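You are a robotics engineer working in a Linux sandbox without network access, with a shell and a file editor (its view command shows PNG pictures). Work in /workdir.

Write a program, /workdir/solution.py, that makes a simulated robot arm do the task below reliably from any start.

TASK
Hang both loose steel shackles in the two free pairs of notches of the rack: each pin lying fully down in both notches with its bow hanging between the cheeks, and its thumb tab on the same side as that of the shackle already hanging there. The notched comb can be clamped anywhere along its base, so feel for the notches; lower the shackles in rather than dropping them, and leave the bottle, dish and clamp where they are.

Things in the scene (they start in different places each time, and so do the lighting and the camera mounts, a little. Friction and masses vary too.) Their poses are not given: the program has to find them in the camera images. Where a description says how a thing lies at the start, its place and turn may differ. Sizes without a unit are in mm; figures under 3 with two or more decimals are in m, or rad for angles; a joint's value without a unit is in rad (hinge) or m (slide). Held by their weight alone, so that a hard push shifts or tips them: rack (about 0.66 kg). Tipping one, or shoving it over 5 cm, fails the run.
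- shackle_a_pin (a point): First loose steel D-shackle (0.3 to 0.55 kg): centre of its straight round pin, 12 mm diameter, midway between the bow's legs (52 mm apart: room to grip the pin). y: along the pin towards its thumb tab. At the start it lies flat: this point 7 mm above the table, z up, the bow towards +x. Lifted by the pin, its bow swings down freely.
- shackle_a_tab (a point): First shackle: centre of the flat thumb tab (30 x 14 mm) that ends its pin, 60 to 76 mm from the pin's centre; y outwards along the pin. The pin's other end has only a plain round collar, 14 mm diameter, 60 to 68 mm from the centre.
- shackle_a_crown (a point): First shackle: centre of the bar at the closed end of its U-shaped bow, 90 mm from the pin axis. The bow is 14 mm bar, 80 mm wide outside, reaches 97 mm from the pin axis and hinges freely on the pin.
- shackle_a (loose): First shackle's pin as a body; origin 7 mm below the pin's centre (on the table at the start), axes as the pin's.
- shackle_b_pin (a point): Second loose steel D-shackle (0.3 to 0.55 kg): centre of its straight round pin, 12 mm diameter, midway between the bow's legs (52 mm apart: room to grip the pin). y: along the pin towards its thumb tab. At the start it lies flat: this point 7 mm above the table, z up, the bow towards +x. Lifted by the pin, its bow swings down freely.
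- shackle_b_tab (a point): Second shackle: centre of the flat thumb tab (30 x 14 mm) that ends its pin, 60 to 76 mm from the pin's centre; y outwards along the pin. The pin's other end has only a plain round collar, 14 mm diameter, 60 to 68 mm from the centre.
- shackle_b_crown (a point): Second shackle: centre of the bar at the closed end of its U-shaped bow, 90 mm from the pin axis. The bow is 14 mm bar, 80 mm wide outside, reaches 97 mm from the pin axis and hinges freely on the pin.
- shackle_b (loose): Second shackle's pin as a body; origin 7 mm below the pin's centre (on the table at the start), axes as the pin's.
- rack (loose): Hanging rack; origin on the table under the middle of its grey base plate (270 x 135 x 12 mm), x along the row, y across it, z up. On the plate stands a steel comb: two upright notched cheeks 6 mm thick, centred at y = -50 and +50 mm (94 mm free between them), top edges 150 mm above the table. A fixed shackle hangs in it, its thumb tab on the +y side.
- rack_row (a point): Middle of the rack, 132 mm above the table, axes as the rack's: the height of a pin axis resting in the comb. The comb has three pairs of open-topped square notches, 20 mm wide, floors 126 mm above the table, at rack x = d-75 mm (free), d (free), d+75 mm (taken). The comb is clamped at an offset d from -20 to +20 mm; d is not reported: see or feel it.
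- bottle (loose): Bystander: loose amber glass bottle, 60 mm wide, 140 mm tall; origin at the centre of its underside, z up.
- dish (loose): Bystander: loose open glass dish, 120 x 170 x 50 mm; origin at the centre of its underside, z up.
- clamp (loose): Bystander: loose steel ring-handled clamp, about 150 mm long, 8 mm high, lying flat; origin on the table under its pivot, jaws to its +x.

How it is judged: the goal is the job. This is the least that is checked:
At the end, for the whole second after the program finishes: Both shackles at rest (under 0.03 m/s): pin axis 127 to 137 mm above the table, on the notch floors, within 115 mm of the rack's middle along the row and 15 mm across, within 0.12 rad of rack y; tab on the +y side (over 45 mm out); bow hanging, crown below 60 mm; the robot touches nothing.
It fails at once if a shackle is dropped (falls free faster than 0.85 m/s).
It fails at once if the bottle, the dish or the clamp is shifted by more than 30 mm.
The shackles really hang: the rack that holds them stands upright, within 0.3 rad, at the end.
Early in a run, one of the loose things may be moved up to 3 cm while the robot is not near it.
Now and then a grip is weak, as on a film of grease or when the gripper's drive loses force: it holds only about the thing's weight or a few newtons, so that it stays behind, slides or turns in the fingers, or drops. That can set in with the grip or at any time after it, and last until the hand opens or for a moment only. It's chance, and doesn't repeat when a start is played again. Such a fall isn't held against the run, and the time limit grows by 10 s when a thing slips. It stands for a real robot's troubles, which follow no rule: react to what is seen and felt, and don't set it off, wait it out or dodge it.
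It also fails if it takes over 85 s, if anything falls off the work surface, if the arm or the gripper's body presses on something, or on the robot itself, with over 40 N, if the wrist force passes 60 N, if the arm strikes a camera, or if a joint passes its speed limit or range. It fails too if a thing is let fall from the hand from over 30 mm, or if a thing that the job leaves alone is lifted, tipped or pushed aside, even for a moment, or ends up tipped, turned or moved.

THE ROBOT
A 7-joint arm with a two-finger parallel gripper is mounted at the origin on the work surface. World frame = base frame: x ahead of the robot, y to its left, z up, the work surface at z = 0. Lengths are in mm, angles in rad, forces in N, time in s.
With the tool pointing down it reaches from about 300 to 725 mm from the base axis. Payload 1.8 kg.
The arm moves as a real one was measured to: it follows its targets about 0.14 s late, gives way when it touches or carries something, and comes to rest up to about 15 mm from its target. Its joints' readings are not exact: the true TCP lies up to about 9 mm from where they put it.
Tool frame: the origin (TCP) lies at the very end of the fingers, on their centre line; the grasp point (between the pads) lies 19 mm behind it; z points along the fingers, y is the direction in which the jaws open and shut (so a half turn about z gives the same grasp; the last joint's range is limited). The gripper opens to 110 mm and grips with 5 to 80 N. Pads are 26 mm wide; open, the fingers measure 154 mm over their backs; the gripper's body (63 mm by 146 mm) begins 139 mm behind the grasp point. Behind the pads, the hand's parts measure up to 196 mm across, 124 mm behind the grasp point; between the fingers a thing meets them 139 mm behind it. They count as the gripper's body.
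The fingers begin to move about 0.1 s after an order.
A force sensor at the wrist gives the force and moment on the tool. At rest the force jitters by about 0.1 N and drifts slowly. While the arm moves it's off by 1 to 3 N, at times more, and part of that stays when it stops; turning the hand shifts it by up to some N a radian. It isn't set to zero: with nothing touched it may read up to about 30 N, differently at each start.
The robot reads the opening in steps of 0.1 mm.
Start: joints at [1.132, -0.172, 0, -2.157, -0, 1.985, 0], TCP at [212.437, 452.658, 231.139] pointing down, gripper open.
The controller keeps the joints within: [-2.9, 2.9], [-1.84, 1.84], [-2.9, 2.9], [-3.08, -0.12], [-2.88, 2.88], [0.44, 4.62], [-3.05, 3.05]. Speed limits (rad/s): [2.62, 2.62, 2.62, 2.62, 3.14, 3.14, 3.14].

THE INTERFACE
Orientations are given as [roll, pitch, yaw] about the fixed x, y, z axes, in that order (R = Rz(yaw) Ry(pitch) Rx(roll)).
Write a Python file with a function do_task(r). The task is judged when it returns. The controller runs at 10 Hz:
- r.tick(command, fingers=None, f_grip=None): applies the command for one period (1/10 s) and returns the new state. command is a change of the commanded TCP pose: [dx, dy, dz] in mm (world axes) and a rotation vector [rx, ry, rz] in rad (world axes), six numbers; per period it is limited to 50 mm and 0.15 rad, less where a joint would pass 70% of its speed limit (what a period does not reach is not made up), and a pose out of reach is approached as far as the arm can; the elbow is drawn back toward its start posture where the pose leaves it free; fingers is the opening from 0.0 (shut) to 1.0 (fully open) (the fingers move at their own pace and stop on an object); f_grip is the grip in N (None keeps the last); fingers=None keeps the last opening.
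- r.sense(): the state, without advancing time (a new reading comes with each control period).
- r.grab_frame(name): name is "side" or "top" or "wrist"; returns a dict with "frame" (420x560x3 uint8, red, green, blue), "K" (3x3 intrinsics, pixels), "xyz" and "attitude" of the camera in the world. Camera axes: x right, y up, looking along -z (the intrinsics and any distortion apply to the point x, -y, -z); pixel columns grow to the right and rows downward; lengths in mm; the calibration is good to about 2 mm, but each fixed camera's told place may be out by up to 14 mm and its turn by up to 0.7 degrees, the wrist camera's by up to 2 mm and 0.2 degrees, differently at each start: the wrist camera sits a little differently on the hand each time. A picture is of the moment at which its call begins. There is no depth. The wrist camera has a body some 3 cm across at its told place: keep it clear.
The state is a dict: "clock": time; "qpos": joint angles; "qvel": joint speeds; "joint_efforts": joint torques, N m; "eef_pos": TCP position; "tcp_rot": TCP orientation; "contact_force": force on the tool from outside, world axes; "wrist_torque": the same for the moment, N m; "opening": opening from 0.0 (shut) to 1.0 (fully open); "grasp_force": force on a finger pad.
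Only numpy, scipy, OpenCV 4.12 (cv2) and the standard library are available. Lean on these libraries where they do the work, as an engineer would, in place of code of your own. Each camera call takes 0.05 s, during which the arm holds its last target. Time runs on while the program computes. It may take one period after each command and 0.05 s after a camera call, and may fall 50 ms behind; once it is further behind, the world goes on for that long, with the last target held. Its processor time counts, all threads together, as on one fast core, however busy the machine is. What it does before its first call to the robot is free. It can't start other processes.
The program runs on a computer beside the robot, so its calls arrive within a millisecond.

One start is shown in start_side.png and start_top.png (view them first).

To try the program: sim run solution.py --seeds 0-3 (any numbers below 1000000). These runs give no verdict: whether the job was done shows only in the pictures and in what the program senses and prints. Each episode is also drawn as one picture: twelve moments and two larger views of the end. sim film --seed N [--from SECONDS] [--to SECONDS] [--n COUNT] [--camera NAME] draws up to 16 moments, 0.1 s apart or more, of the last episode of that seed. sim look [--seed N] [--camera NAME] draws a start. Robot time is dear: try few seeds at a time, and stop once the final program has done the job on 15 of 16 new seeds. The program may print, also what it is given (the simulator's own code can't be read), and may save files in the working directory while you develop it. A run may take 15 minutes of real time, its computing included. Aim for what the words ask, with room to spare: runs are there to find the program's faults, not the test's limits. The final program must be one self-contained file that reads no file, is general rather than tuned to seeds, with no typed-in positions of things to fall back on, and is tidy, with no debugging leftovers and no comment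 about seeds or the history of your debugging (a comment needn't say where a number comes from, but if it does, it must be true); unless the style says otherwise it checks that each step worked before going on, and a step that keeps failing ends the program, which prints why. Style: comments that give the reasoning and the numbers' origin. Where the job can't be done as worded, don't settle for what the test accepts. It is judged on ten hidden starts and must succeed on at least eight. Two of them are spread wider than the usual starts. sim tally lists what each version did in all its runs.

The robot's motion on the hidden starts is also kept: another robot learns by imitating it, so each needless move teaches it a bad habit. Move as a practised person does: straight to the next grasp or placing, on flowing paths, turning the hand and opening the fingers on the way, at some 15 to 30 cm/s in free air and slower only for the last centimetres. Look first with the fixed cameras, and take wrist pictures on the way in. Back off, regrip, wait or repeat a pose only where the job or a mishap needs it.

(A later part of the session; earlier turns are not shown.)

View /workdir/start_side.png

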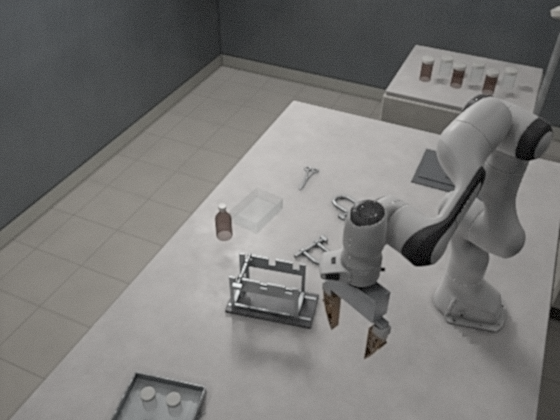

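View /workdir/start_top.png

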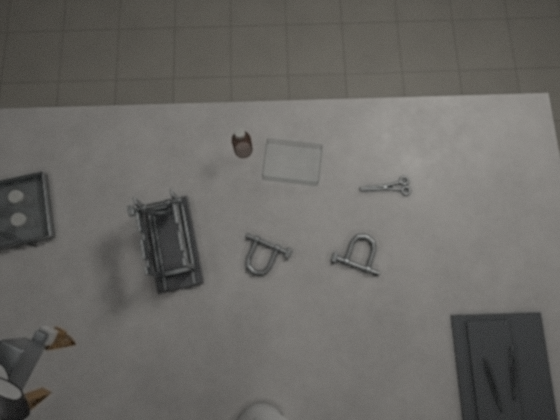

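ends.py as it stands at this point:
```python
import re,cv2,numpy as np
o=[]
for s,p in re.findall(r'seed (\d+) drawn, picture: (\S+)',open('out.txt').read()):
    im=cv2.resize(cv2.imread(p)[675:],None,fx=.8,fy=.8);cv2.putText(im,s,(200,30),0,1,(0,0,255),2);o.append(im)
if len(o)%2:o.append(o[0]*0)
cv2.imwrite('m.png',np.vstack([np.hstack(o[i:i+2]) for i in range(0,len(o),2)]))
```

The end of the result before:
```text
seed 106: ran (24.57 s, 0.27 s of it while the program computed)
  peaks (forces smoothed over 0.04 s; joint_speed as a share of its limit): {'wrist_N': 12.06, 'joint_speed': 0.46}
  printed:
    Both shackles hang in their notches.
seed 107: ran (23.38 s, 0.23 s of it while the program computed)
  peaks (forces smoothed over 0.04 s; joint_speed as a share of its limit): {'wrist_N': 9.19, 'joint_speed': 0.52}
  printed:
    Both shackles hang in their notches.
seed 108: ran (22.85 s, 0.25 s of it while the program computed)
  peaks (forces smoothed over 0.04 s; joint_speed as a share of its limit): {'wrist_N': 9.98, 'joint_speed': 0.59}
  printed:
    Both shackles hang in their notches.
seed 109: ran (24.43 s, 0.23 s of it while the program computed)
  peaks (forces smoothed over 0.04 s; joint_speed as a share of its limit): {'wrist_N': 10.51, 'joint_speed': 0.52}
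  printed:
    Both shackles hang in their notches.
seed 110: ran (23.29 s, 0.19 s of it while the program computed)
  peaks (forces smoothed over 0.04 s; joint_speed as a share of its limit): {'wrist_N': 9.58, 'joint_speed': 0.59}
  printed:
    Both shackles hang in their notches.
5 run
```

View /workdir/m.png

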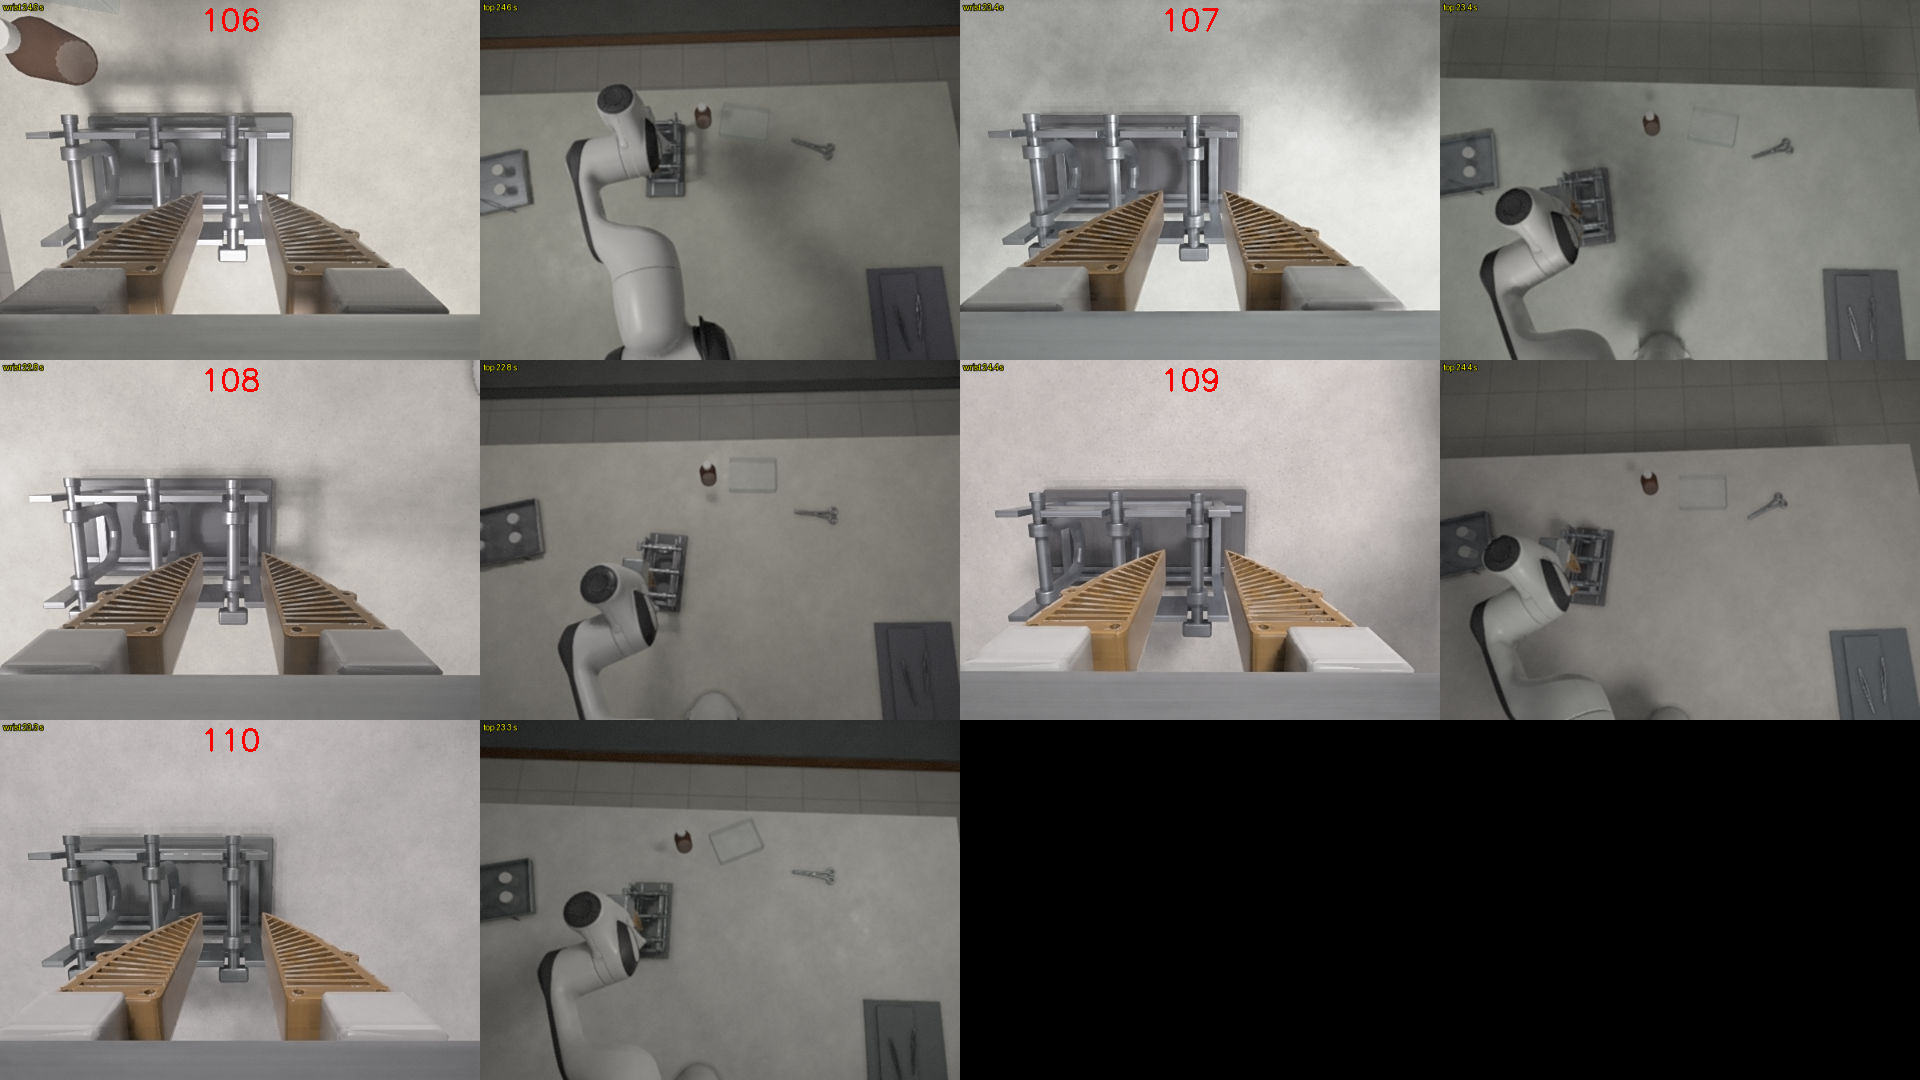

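```bash
cd /workdir; sim tally | tail -4; p=$(sim film --seed 109 --from 19.5 --to 23.3 --n 16 --camera wrist | awk '{print $2}'); cp $p a.png; cp $(grep 'seed 109 drawn' out.txt | awk '{print $NF}') w.png
```

View /workdir/a.png

```text
version 8, dev.py: 2 runs, on seeds 1,6; peak wrist force 13 N, highest fall 91 mm, largest shift of a thing to be left alone 0 mm
version 9, dev.py: 2 runs, on seeds 1,6; peak wrist force 12 N, highest fall 70 mm, largest shift of a thing to be left alone 0 mm
version 10, dev.py: 2 runs, on seeds 1,7; peak wrist force 12 N, highest fall 77 mm, largest shift of a thing to be left alone 0 mm
version 11, solution.py as it stands: 11 runs, on seeds 100-110; peak wrist force 12 N, highest fall 0 mm, largest shift of a thing to be left alone 0 mm
```

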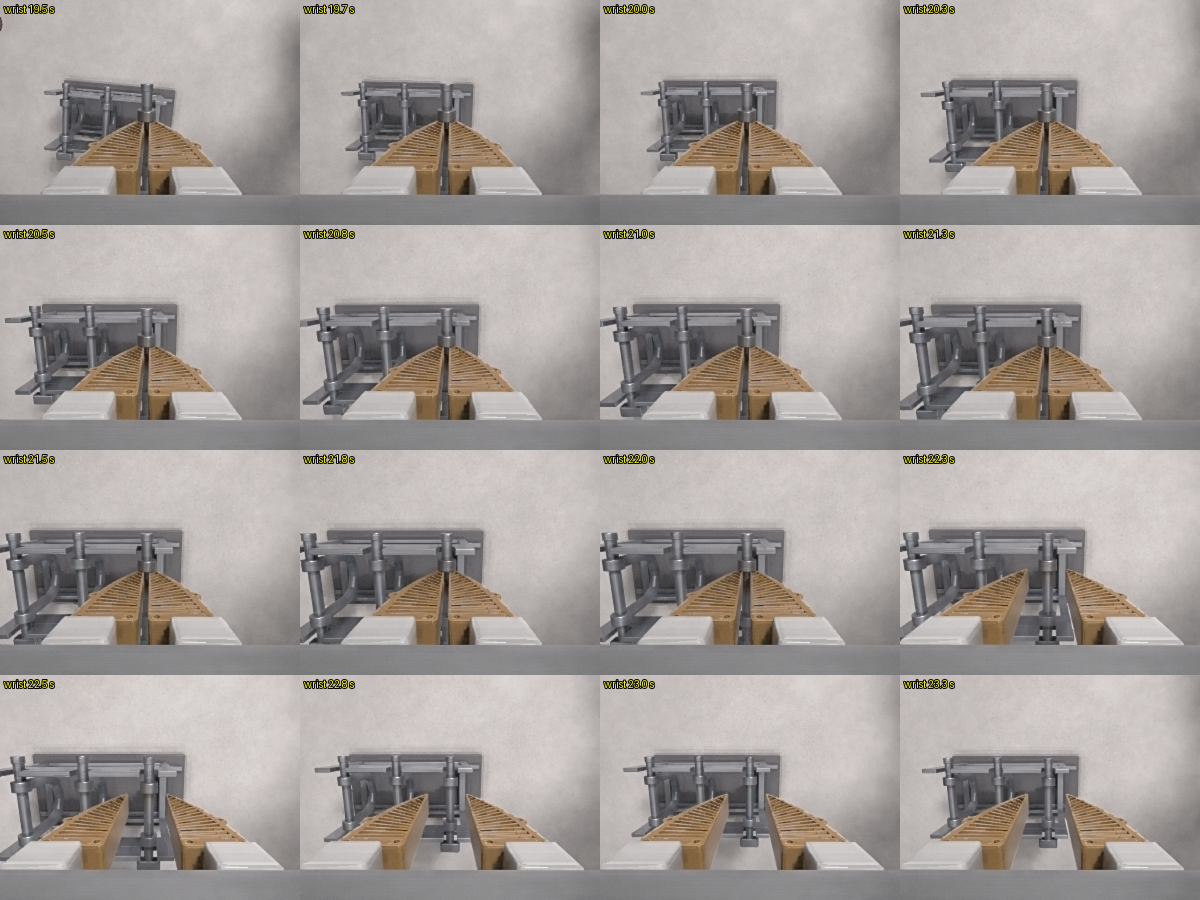

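```bash
cd /workdir; sim run solution.py --seeds 111-115 | tee out.txt | grep -v drawn; python3 ends.py; sim tally; p=$(sim film --seed 110 --from 22.3 --to 23.0 --n 8 --camera wrist | awk '{print $2}'); cp $p a.png
```

View /workdir/m.png

View /workdir/a.png

```text
seed 111: ran (24.57 s, 0.27 s of it while the program computed)
  peaks (forces smoothed over 0.04 s; joint_speed as a share of its limit): {'wrist_N': 9.47, 'joint_speed': 0.57}
  printed:
    Both shackles hang in their notches.
seed 112: ran (22.05 s, 0.25 s of it while the program computed)
  peaks (forces smoothed over 0.04 s; joint_speed as a share of its limit): {'wrist_N': 9.6, 'joint_speed': 0.38}
  printed:
    Both shackles hang in their notches.
seed 113: ran (24.94 s, 0.24 s of it while the program computed)
  peaks (forces smoothed over 0.04 s; joint_speed as a share of its limit): {'wrist_N': 11.95, 'joint_speed': 0.5}
  printed:
    Both shackles hang in their notches.
seed 114: ran (28.92 s, 0.53 s of it while the program computed)
  peaks (forces smoothed over 0.04 s; joint_speed as a share of its limit): {'wrist_N': 7.39, 'joint_speed': 0.52}
  printed:
    At 16.3 s the shackle slipped out of the fingers; looking for the shackle.
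    Both shackles hang in their notches.
seed 115: ran (22.64 s, 0.24 s of it while the program computed)
  peaks (forces smoothed over 0.04 s; joint_speed as a share of its limit): {'wrist_N': 10.64, 'joint_speed': 0.58}
  printed:
    Both shackles hang in their notches.
5 run
version 1, probe.py: 2 runs, on seeds 0-1; peak wrist force 0 N, highest fall 0 mm, largest shift of a thing to be left alone 0 mm
version 2, probe.py: 1 runs, on seeds 0; peak wrist force 2 N, highest fall 0 mm, largest shift of a thing to be left alone 0 mm
version 3, dev.py: 1 runs, on seeds 0; peak wrist force 8 N, highest fall 0 mm, largest shift of a thing to be left alone 0 mm
version 4, dev.py: 4 runs, on seeds 1-4; peak wrist force 13 N, highest fall 0 mm, largest shift of a thing to be left alone 0 mm
version 5, dev.py: 4 runs, on seeds 6-9; peak wrist force 12 N, highest fall 0 mm, largest shift of a thing to be left alone 0 mm
version 6, dev.py: 3 runs, on seeds 6-8; peak wrist force 12 N, highest fall 119 mm, largest shift of a thing to be left alone 0 mm
version 7, dev.py: 2 runs, on seeds 7,9; peak wrist force 11 N, highest fall 2 mm, largest shift of a thing to be left alone 0 mm
version 8, dev.py: 2 runs, on seeds 1,6; peak wrist force 13 N, highest fall 91 mm, largest shift of a thing to be left alone 0 mm
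version 9, dev.py: 2 runs, on seeds 1,6; peak wrist force 12 N, highest fall 70 mm, largest shift of a thing to be left alone 0 mm
version 10, dev.py: 2 runs, on seeds 1,7; peak wrist force 12 N, highest fall 77 mm, largest shift of a thing to be left alone 0 mm
version 11, solution.py as it stands: 16 runs, on seeds 100-115; peak wrist force 12 N, highest fall 25 mm, largest shift of a thing to be left alone 5 mm
```

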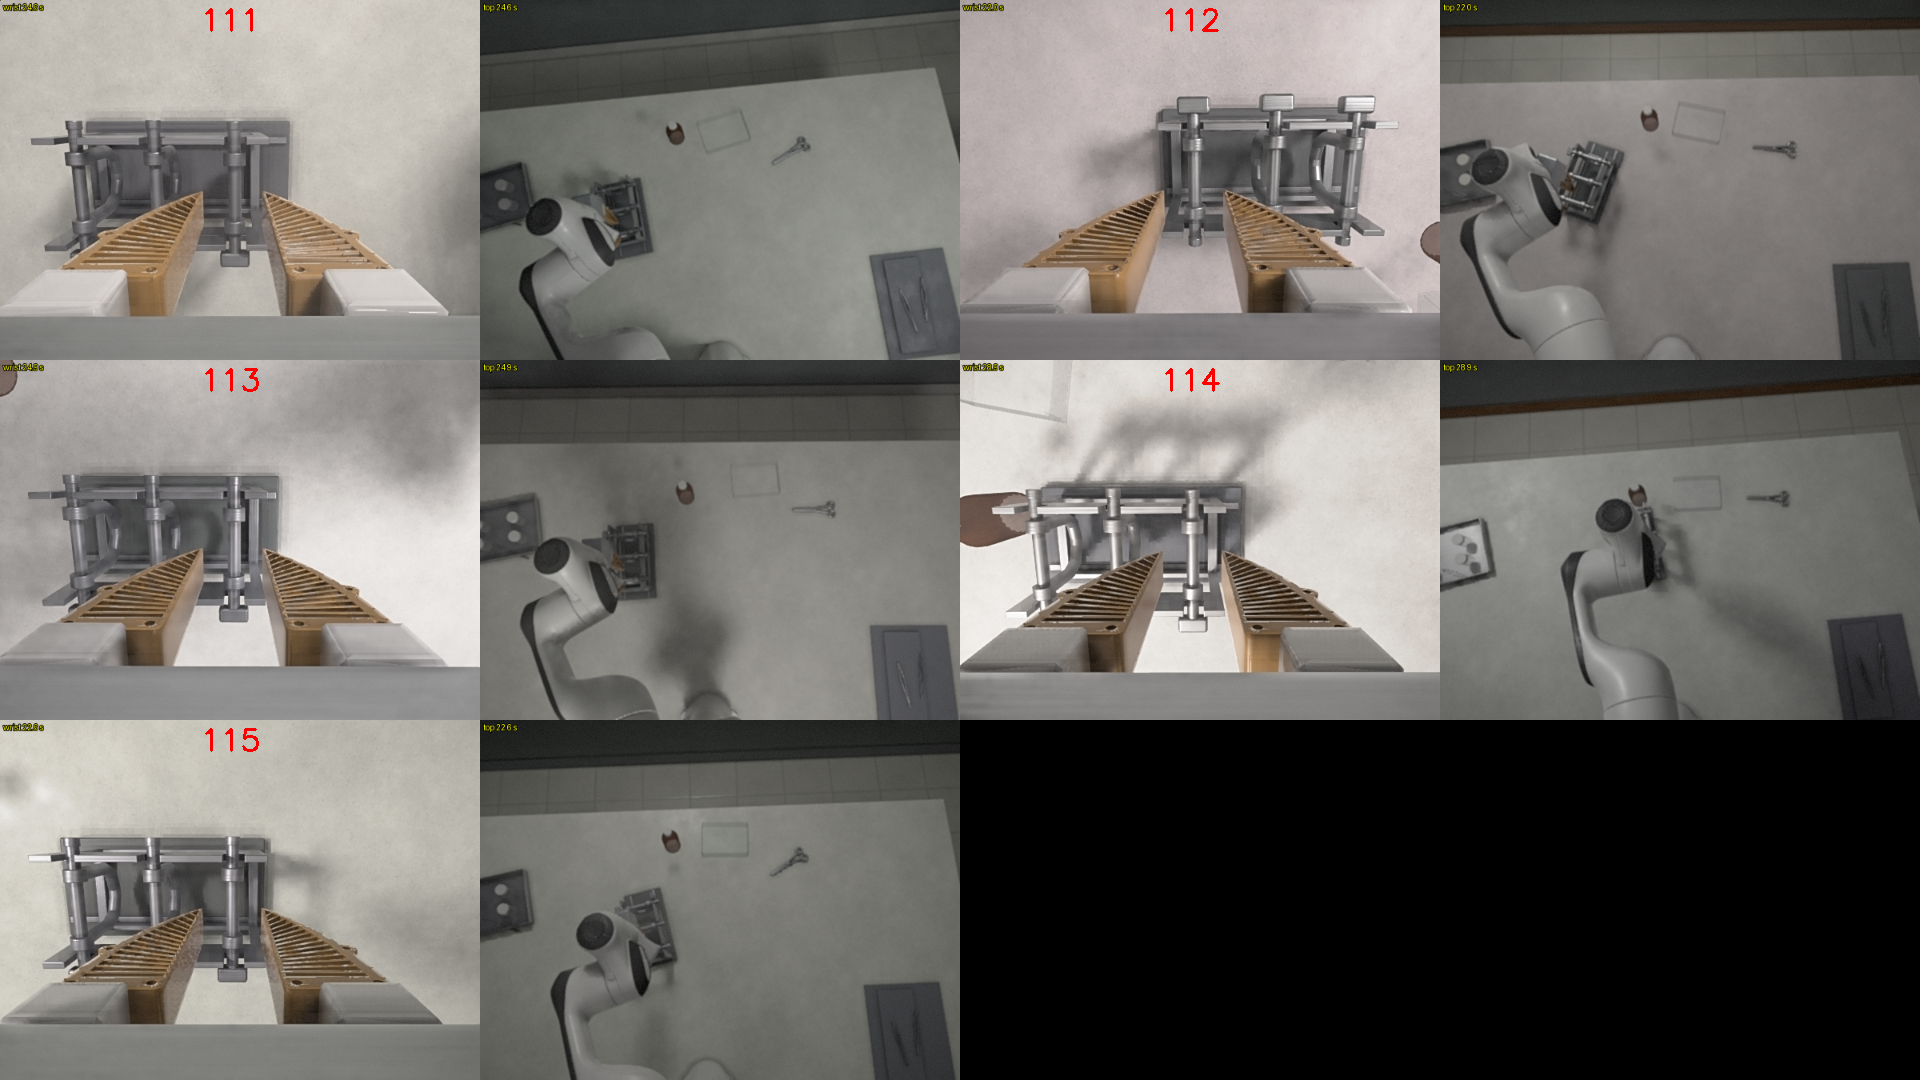

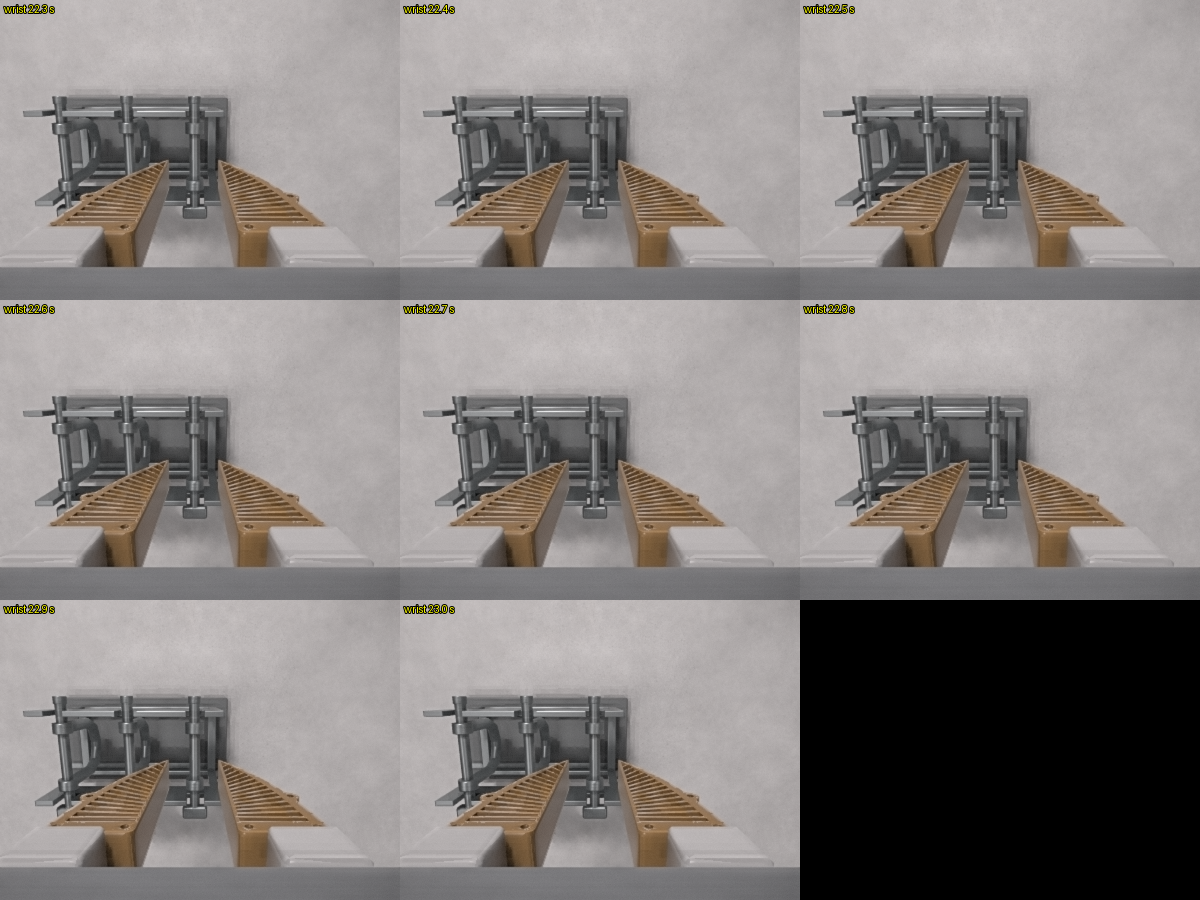

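```bash
cd /workdir; for s in 111 112 113 114 115; do p=$(sim film --seed $s --from 0 --to 40 --n 2 --camera top | awk '{print $2}'); cp $p d$s.png; done; p=$(sim film --seed 114 --from 0 --to 15 --n 16 --camera top | awk '{print $2}'); cp $p a.png; python3 -c "
import cv2,numpy as np
o=[]
for s in range(111,116):
    im=cv2.imread('d%d.png'%s);print(im.shape);w=im.shape[1]//2;a,b=im[:,:w],im[:,w:2*w];o.append(np.hstack([a,b,np.clip(128+4*(a.astype(int)-b),0,255).astype('u1')])[60:330])
cv2.imwrite('m.png',np.vstack(o))"
```

View /workdir/m.png

View /workdir/a.png

```text
(450, 1200, 3)
(450, 1200, 3)
(450, 1200, 3)
(450, 1200, 3)
(450, 1200, 3)
```

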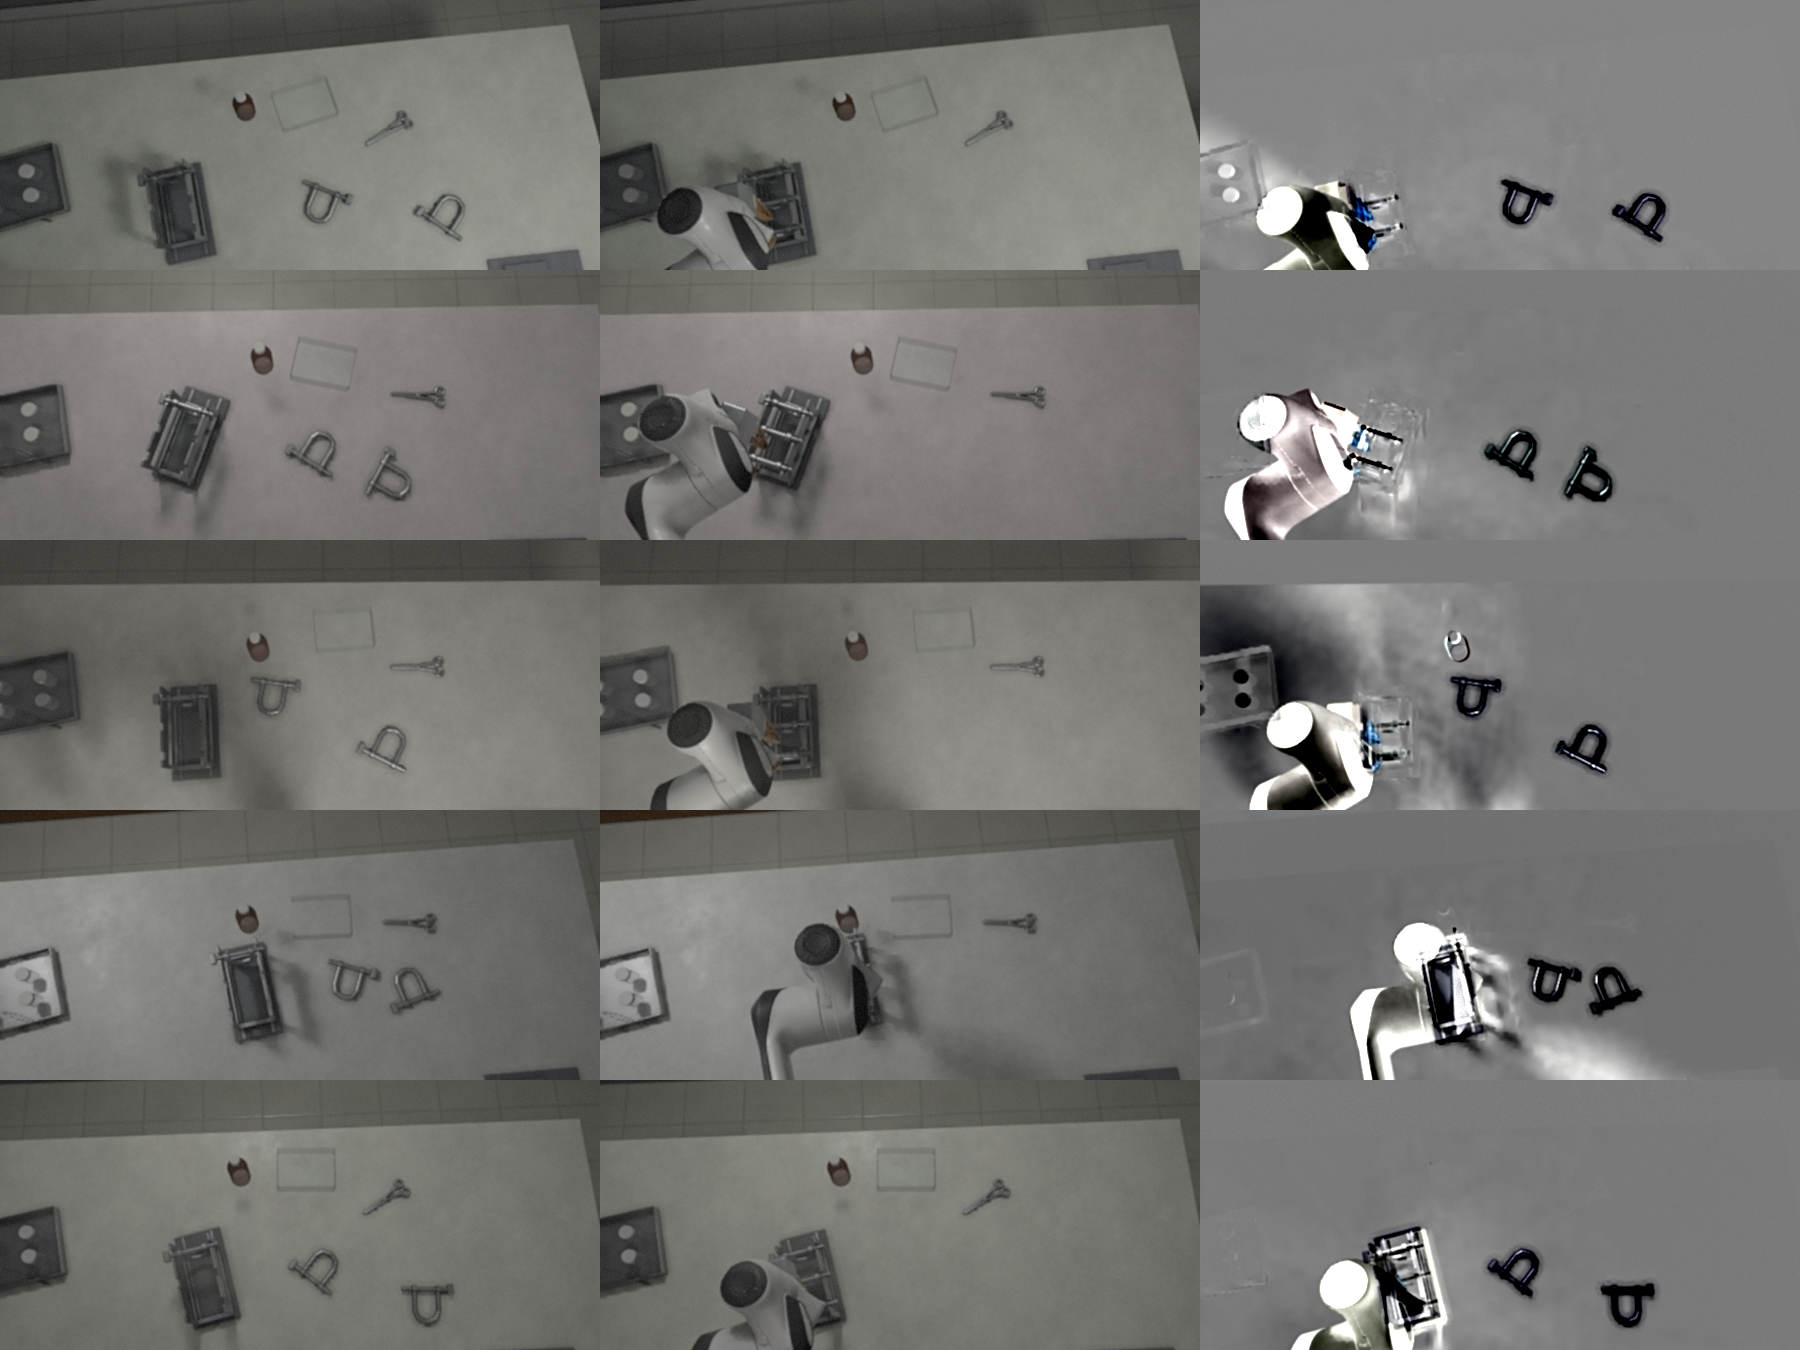

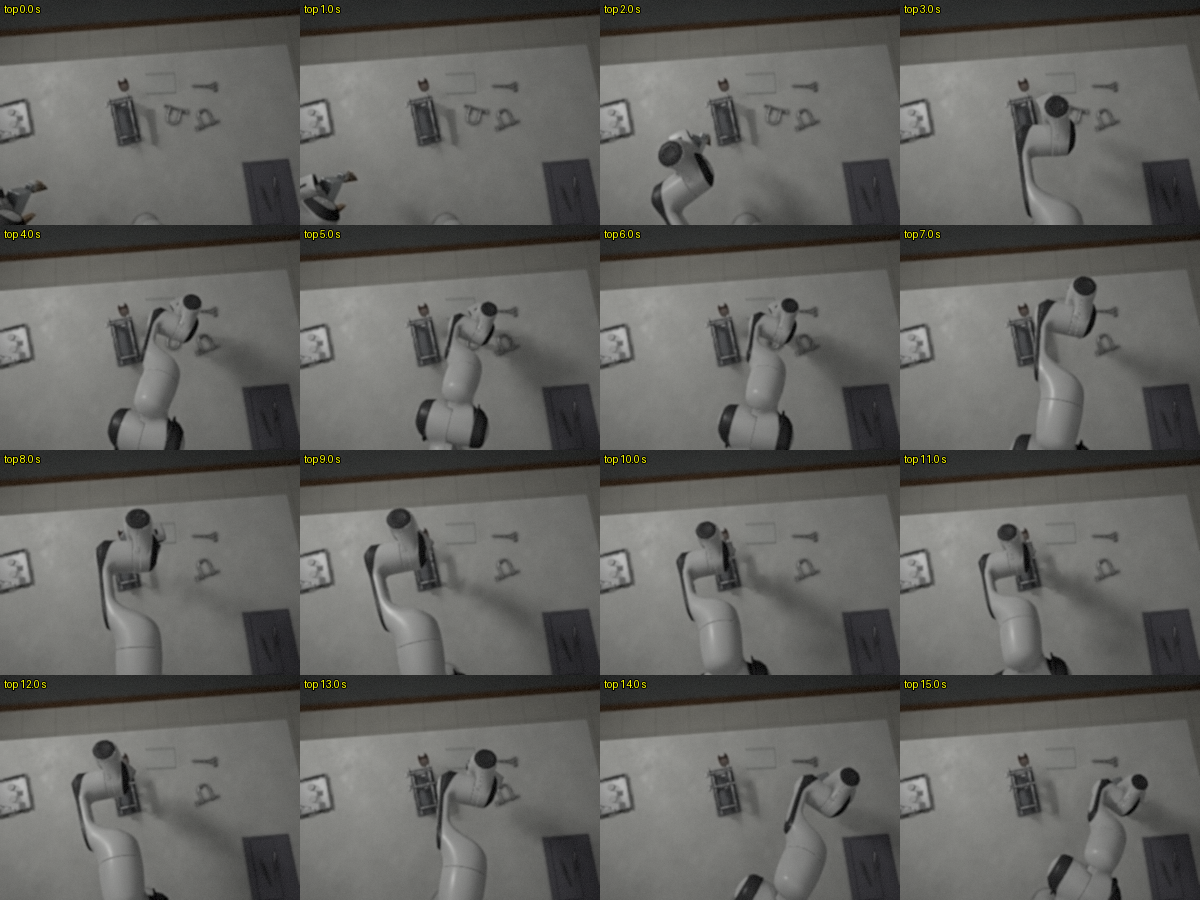

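```bash
cd /workdir; f(){ sim film "$@" | awk '{print $2}'; }; cp $(grep 'seed 113 drawn' out.txt | awk '{print $NF}') w.png; cp $(f --seed 113 --from 3.0 --to 6.4 --n 12 --camera wrist) a.png; cp $(f --seed 113 --from 3.9 --to 4.8 --n 4 --camera side) b.png; cp $(f --seed 115 --from 0 --to 5 --n 6 --camera top) c.png; python3 -c "
import cv2,numpy as np
cv2.imwrite('m.png',np.vstack([cv2.imread('b.png'),cv2.imread('c.png')]))"
```

View /workdir/a.png

View /workdir/m.png

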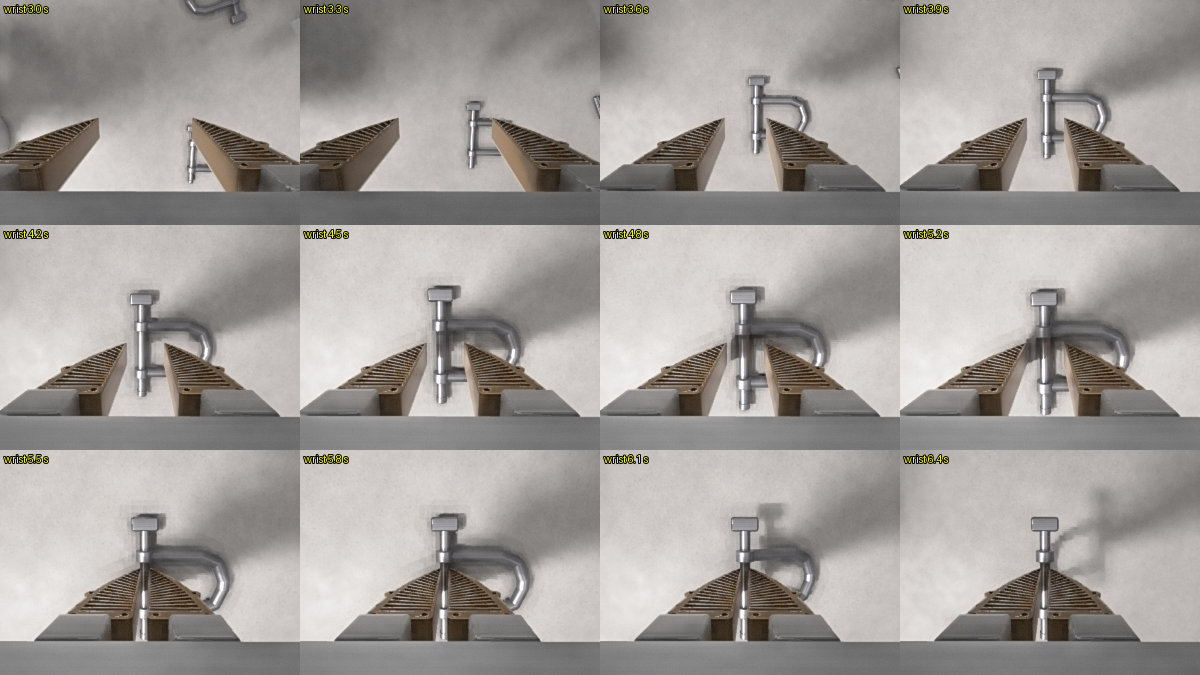

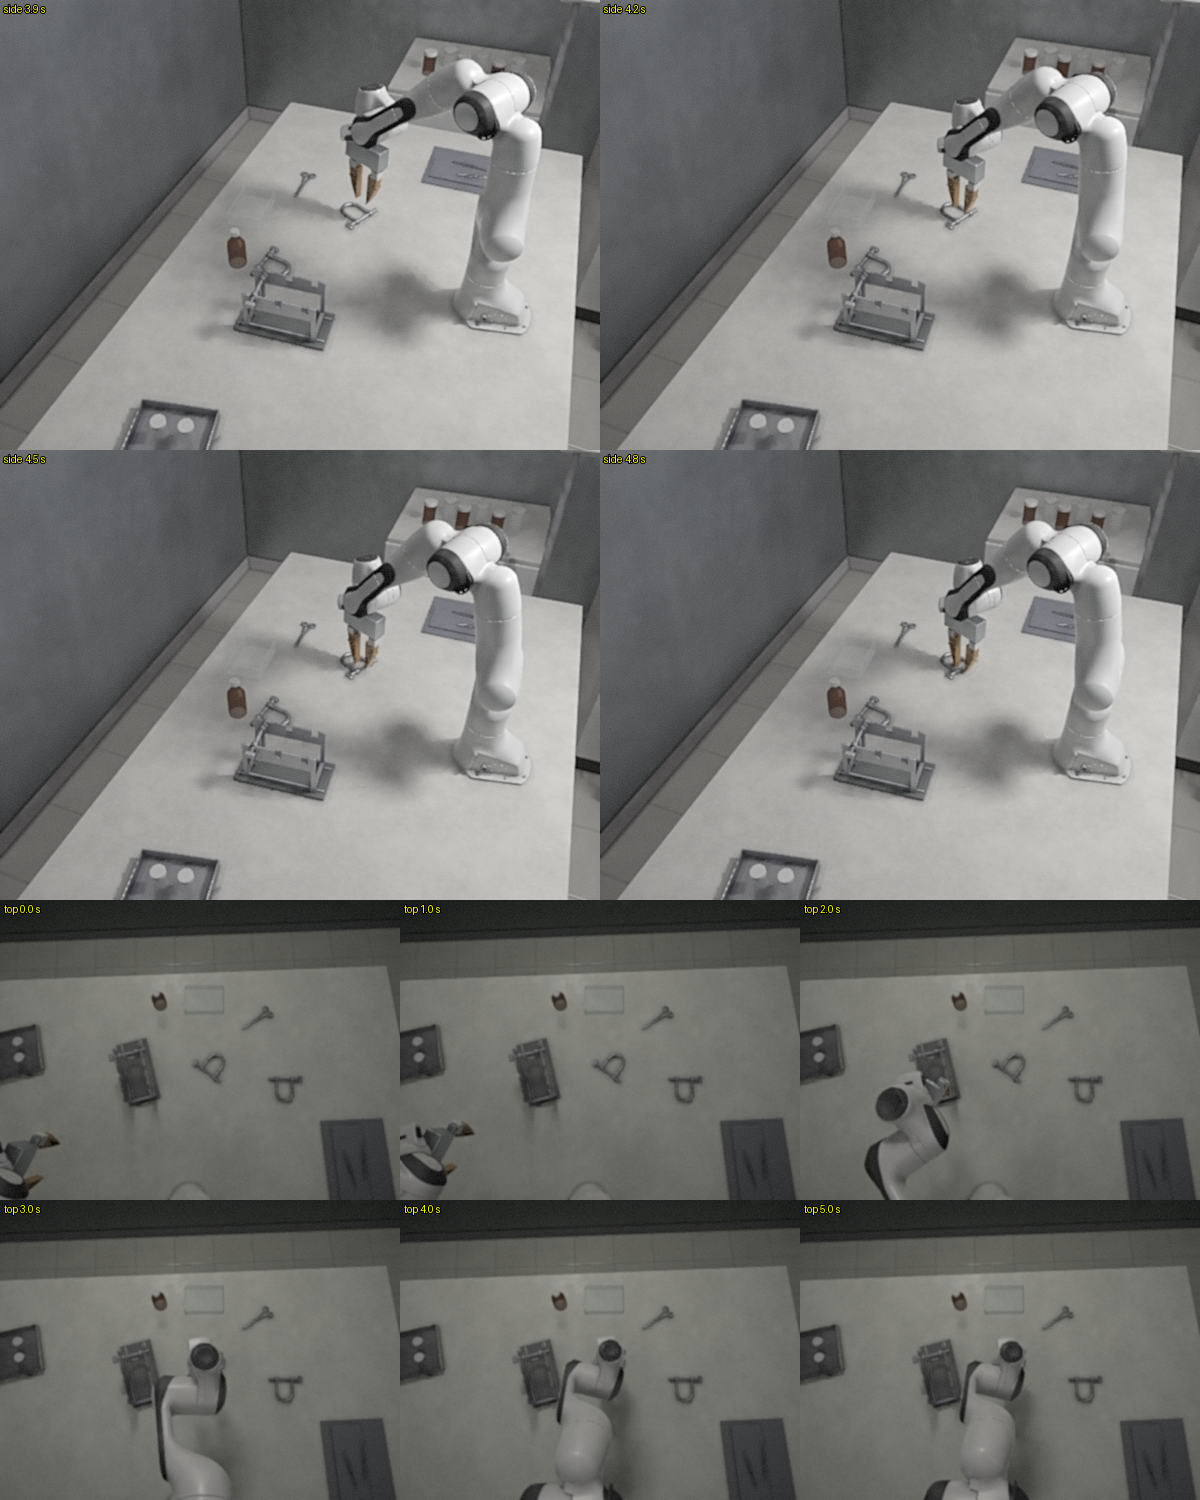

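```bash
cd /workdir; f(){ sim film "$@" | awk '{print $2}'; }; cp $(f --seed 113 --from 13.5 --to 18.0 --n 16 --camera wrist) a.png; for t in 0 13.2 14.4 15.6 16.8; do e=$(python3 -c "print($t+(12 if $t==0 else .9))"); cp $(f --seed 113 --from $t --to $e --n 4 --camera side) b$t.png; done; python3 -c "
import cv2,numpy as np
R=[]
for t in '0 13.2 14.4 15.6 16.8'.split():
    im=cv2.imread('b%s.png'%t);r=[]
    for y,x in((0,0),(0,600),(450,0),(450,600)):
        c=cv2.resize(im[y+170:y+290,x+190:x+320],None,fx=3,fy=3,interpolation=cv2.INTER_CUBIC);c[:20,:80]=im[y:y+20,x:x+80];r.append(c)
    R.append(np.hstack(r))
cv2.imwrite('m.png',np.vstack(R))"
```

View /workdir/a.png

View /workdir/m.png

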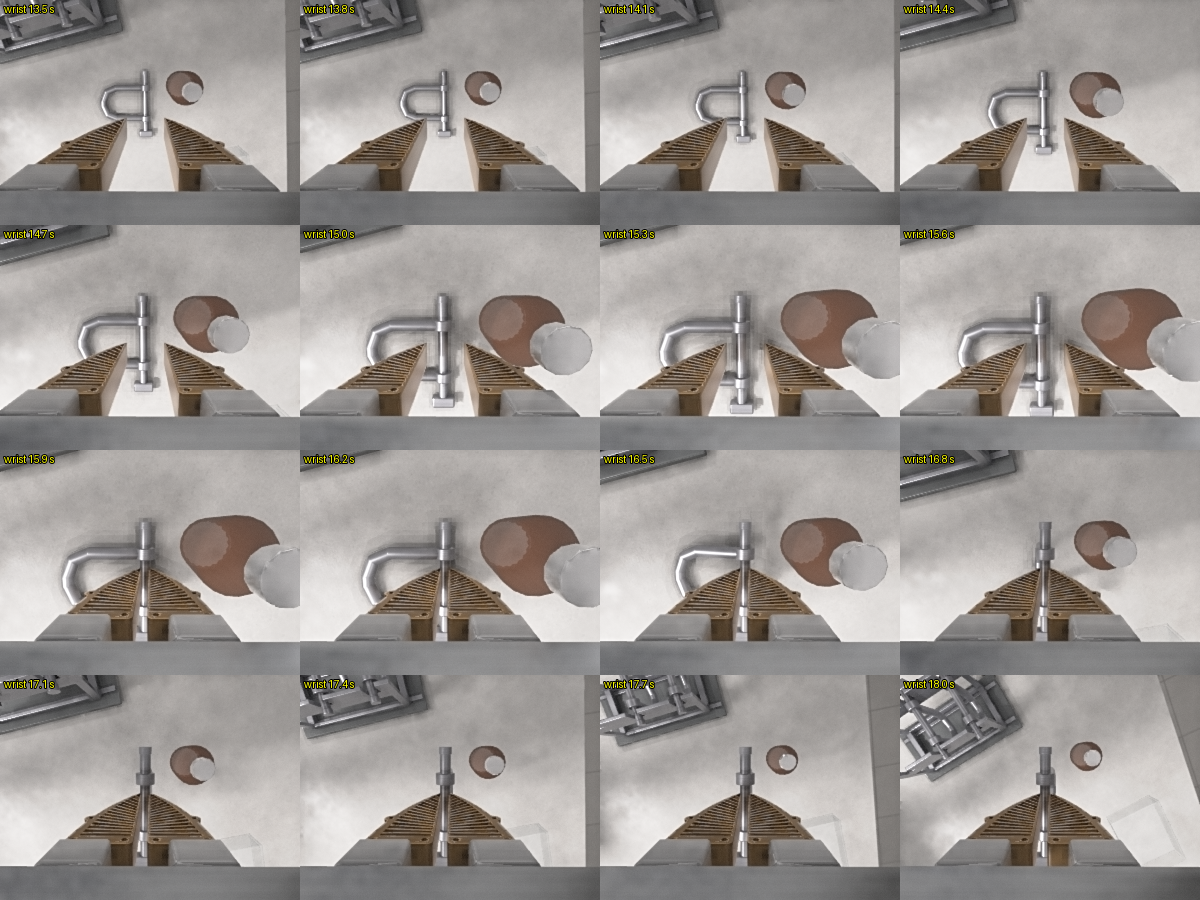

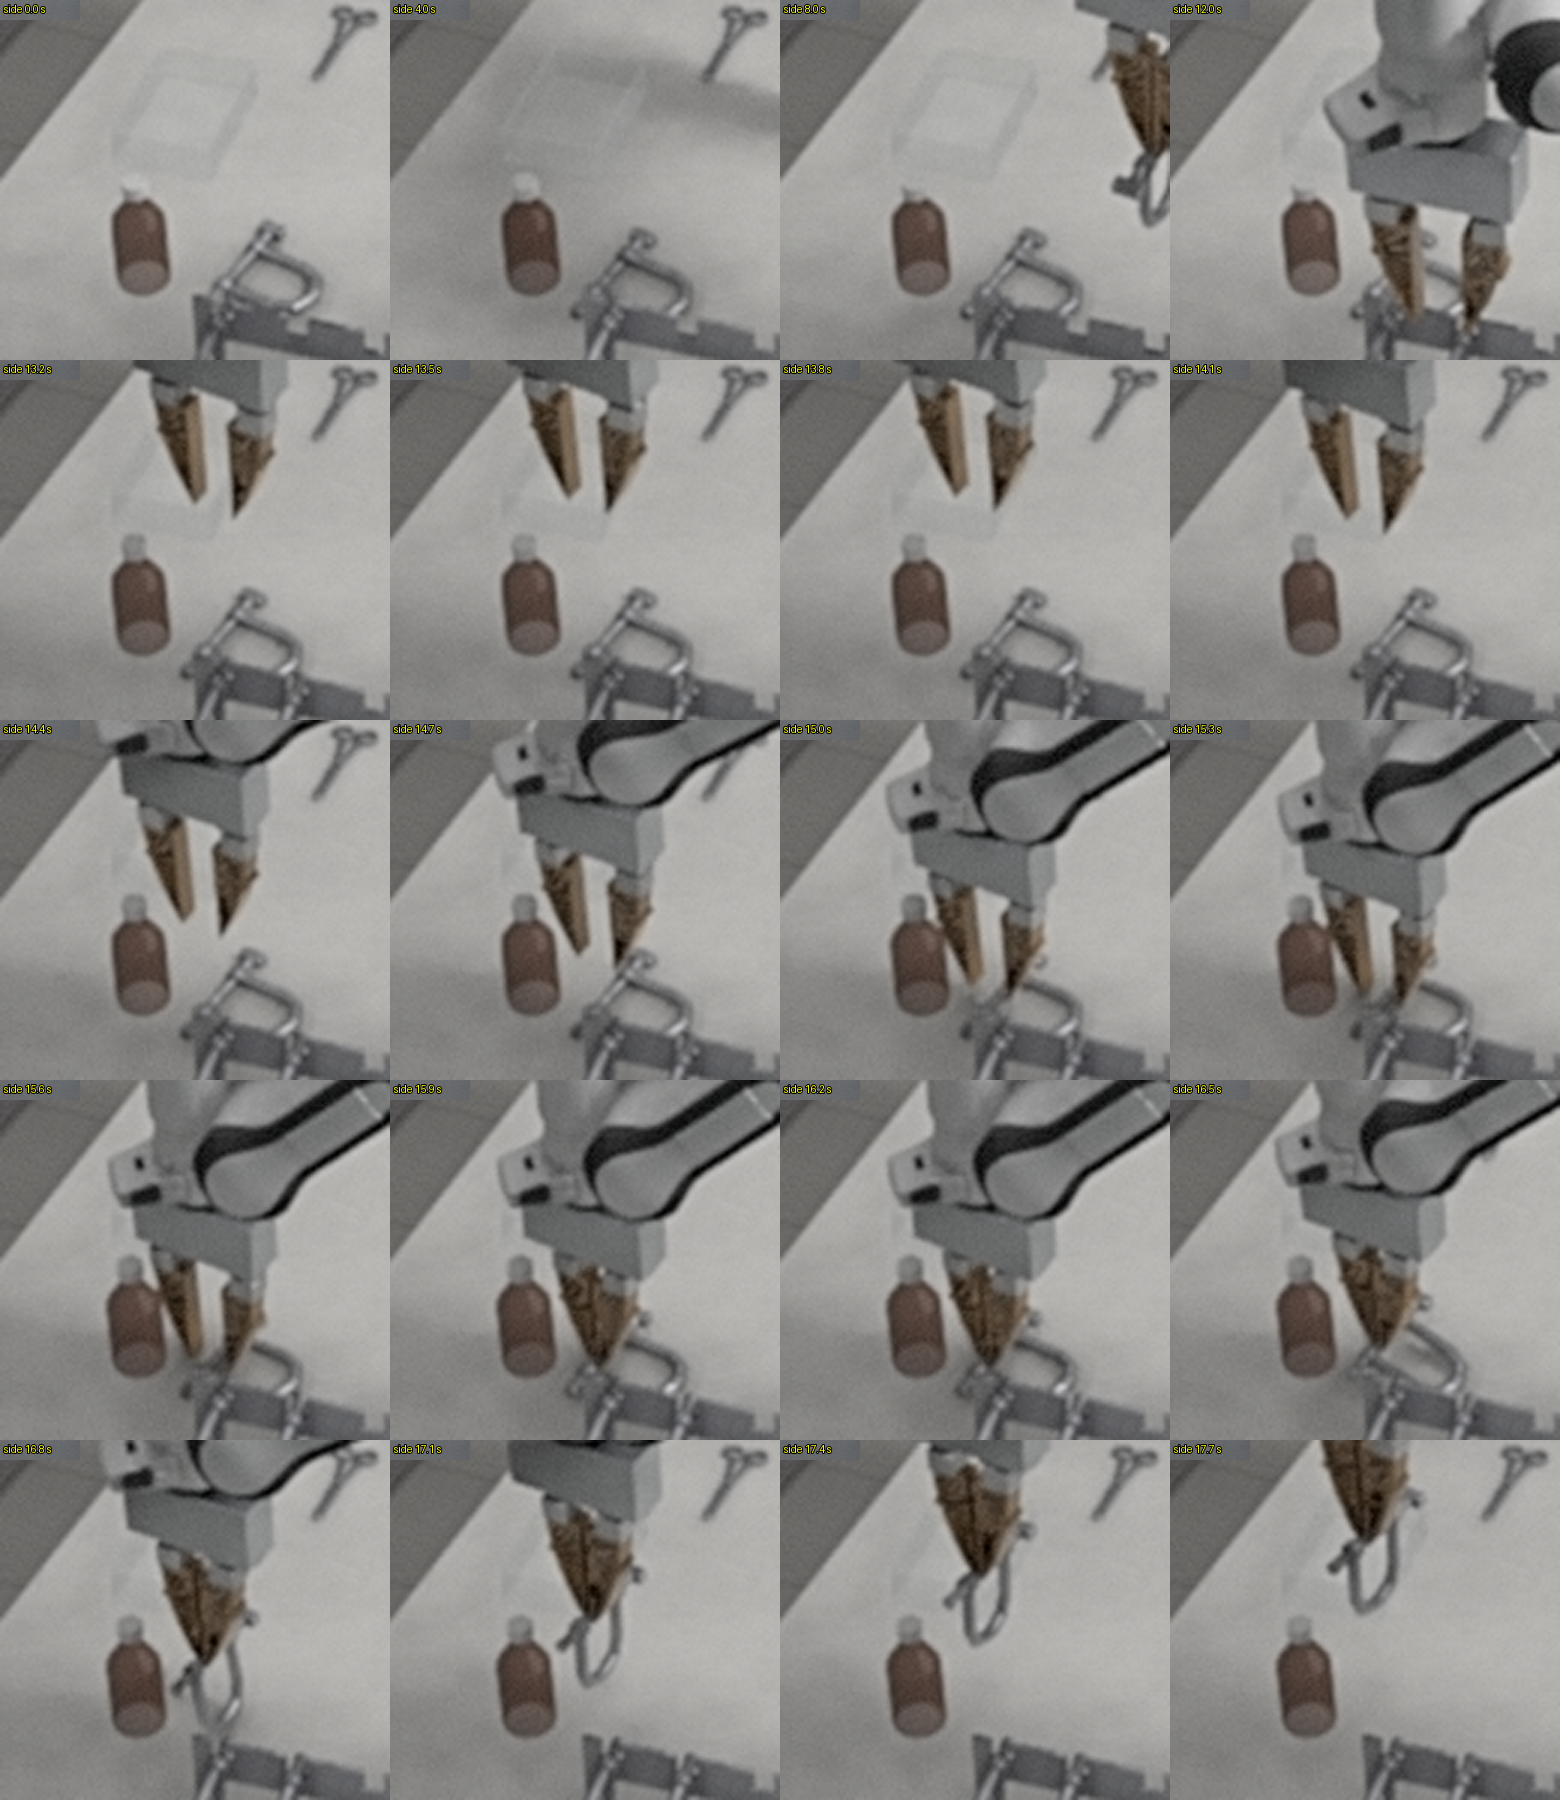

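```bash
cd /workdir; grep -nEi 'debug|trace|seed|pickle|open\(|todo' solution.py; grep -nE '^(import|from)' solution.py; sim tally | tail -1
```

```text
10:import functools
11:import itertools
12:from collections import namedtuple
14:import cv2
15:import numpy as np
16:from scipy.ndimage import maximum_filter
17:from scipy.spatial.transform import Rotation
version 11, solution.py as it stands: 16 runs, on seeds 100-115; peak wrist force 12 N, highest fall 25 mm, largest shift of a thing to be left alone 5 mm
```

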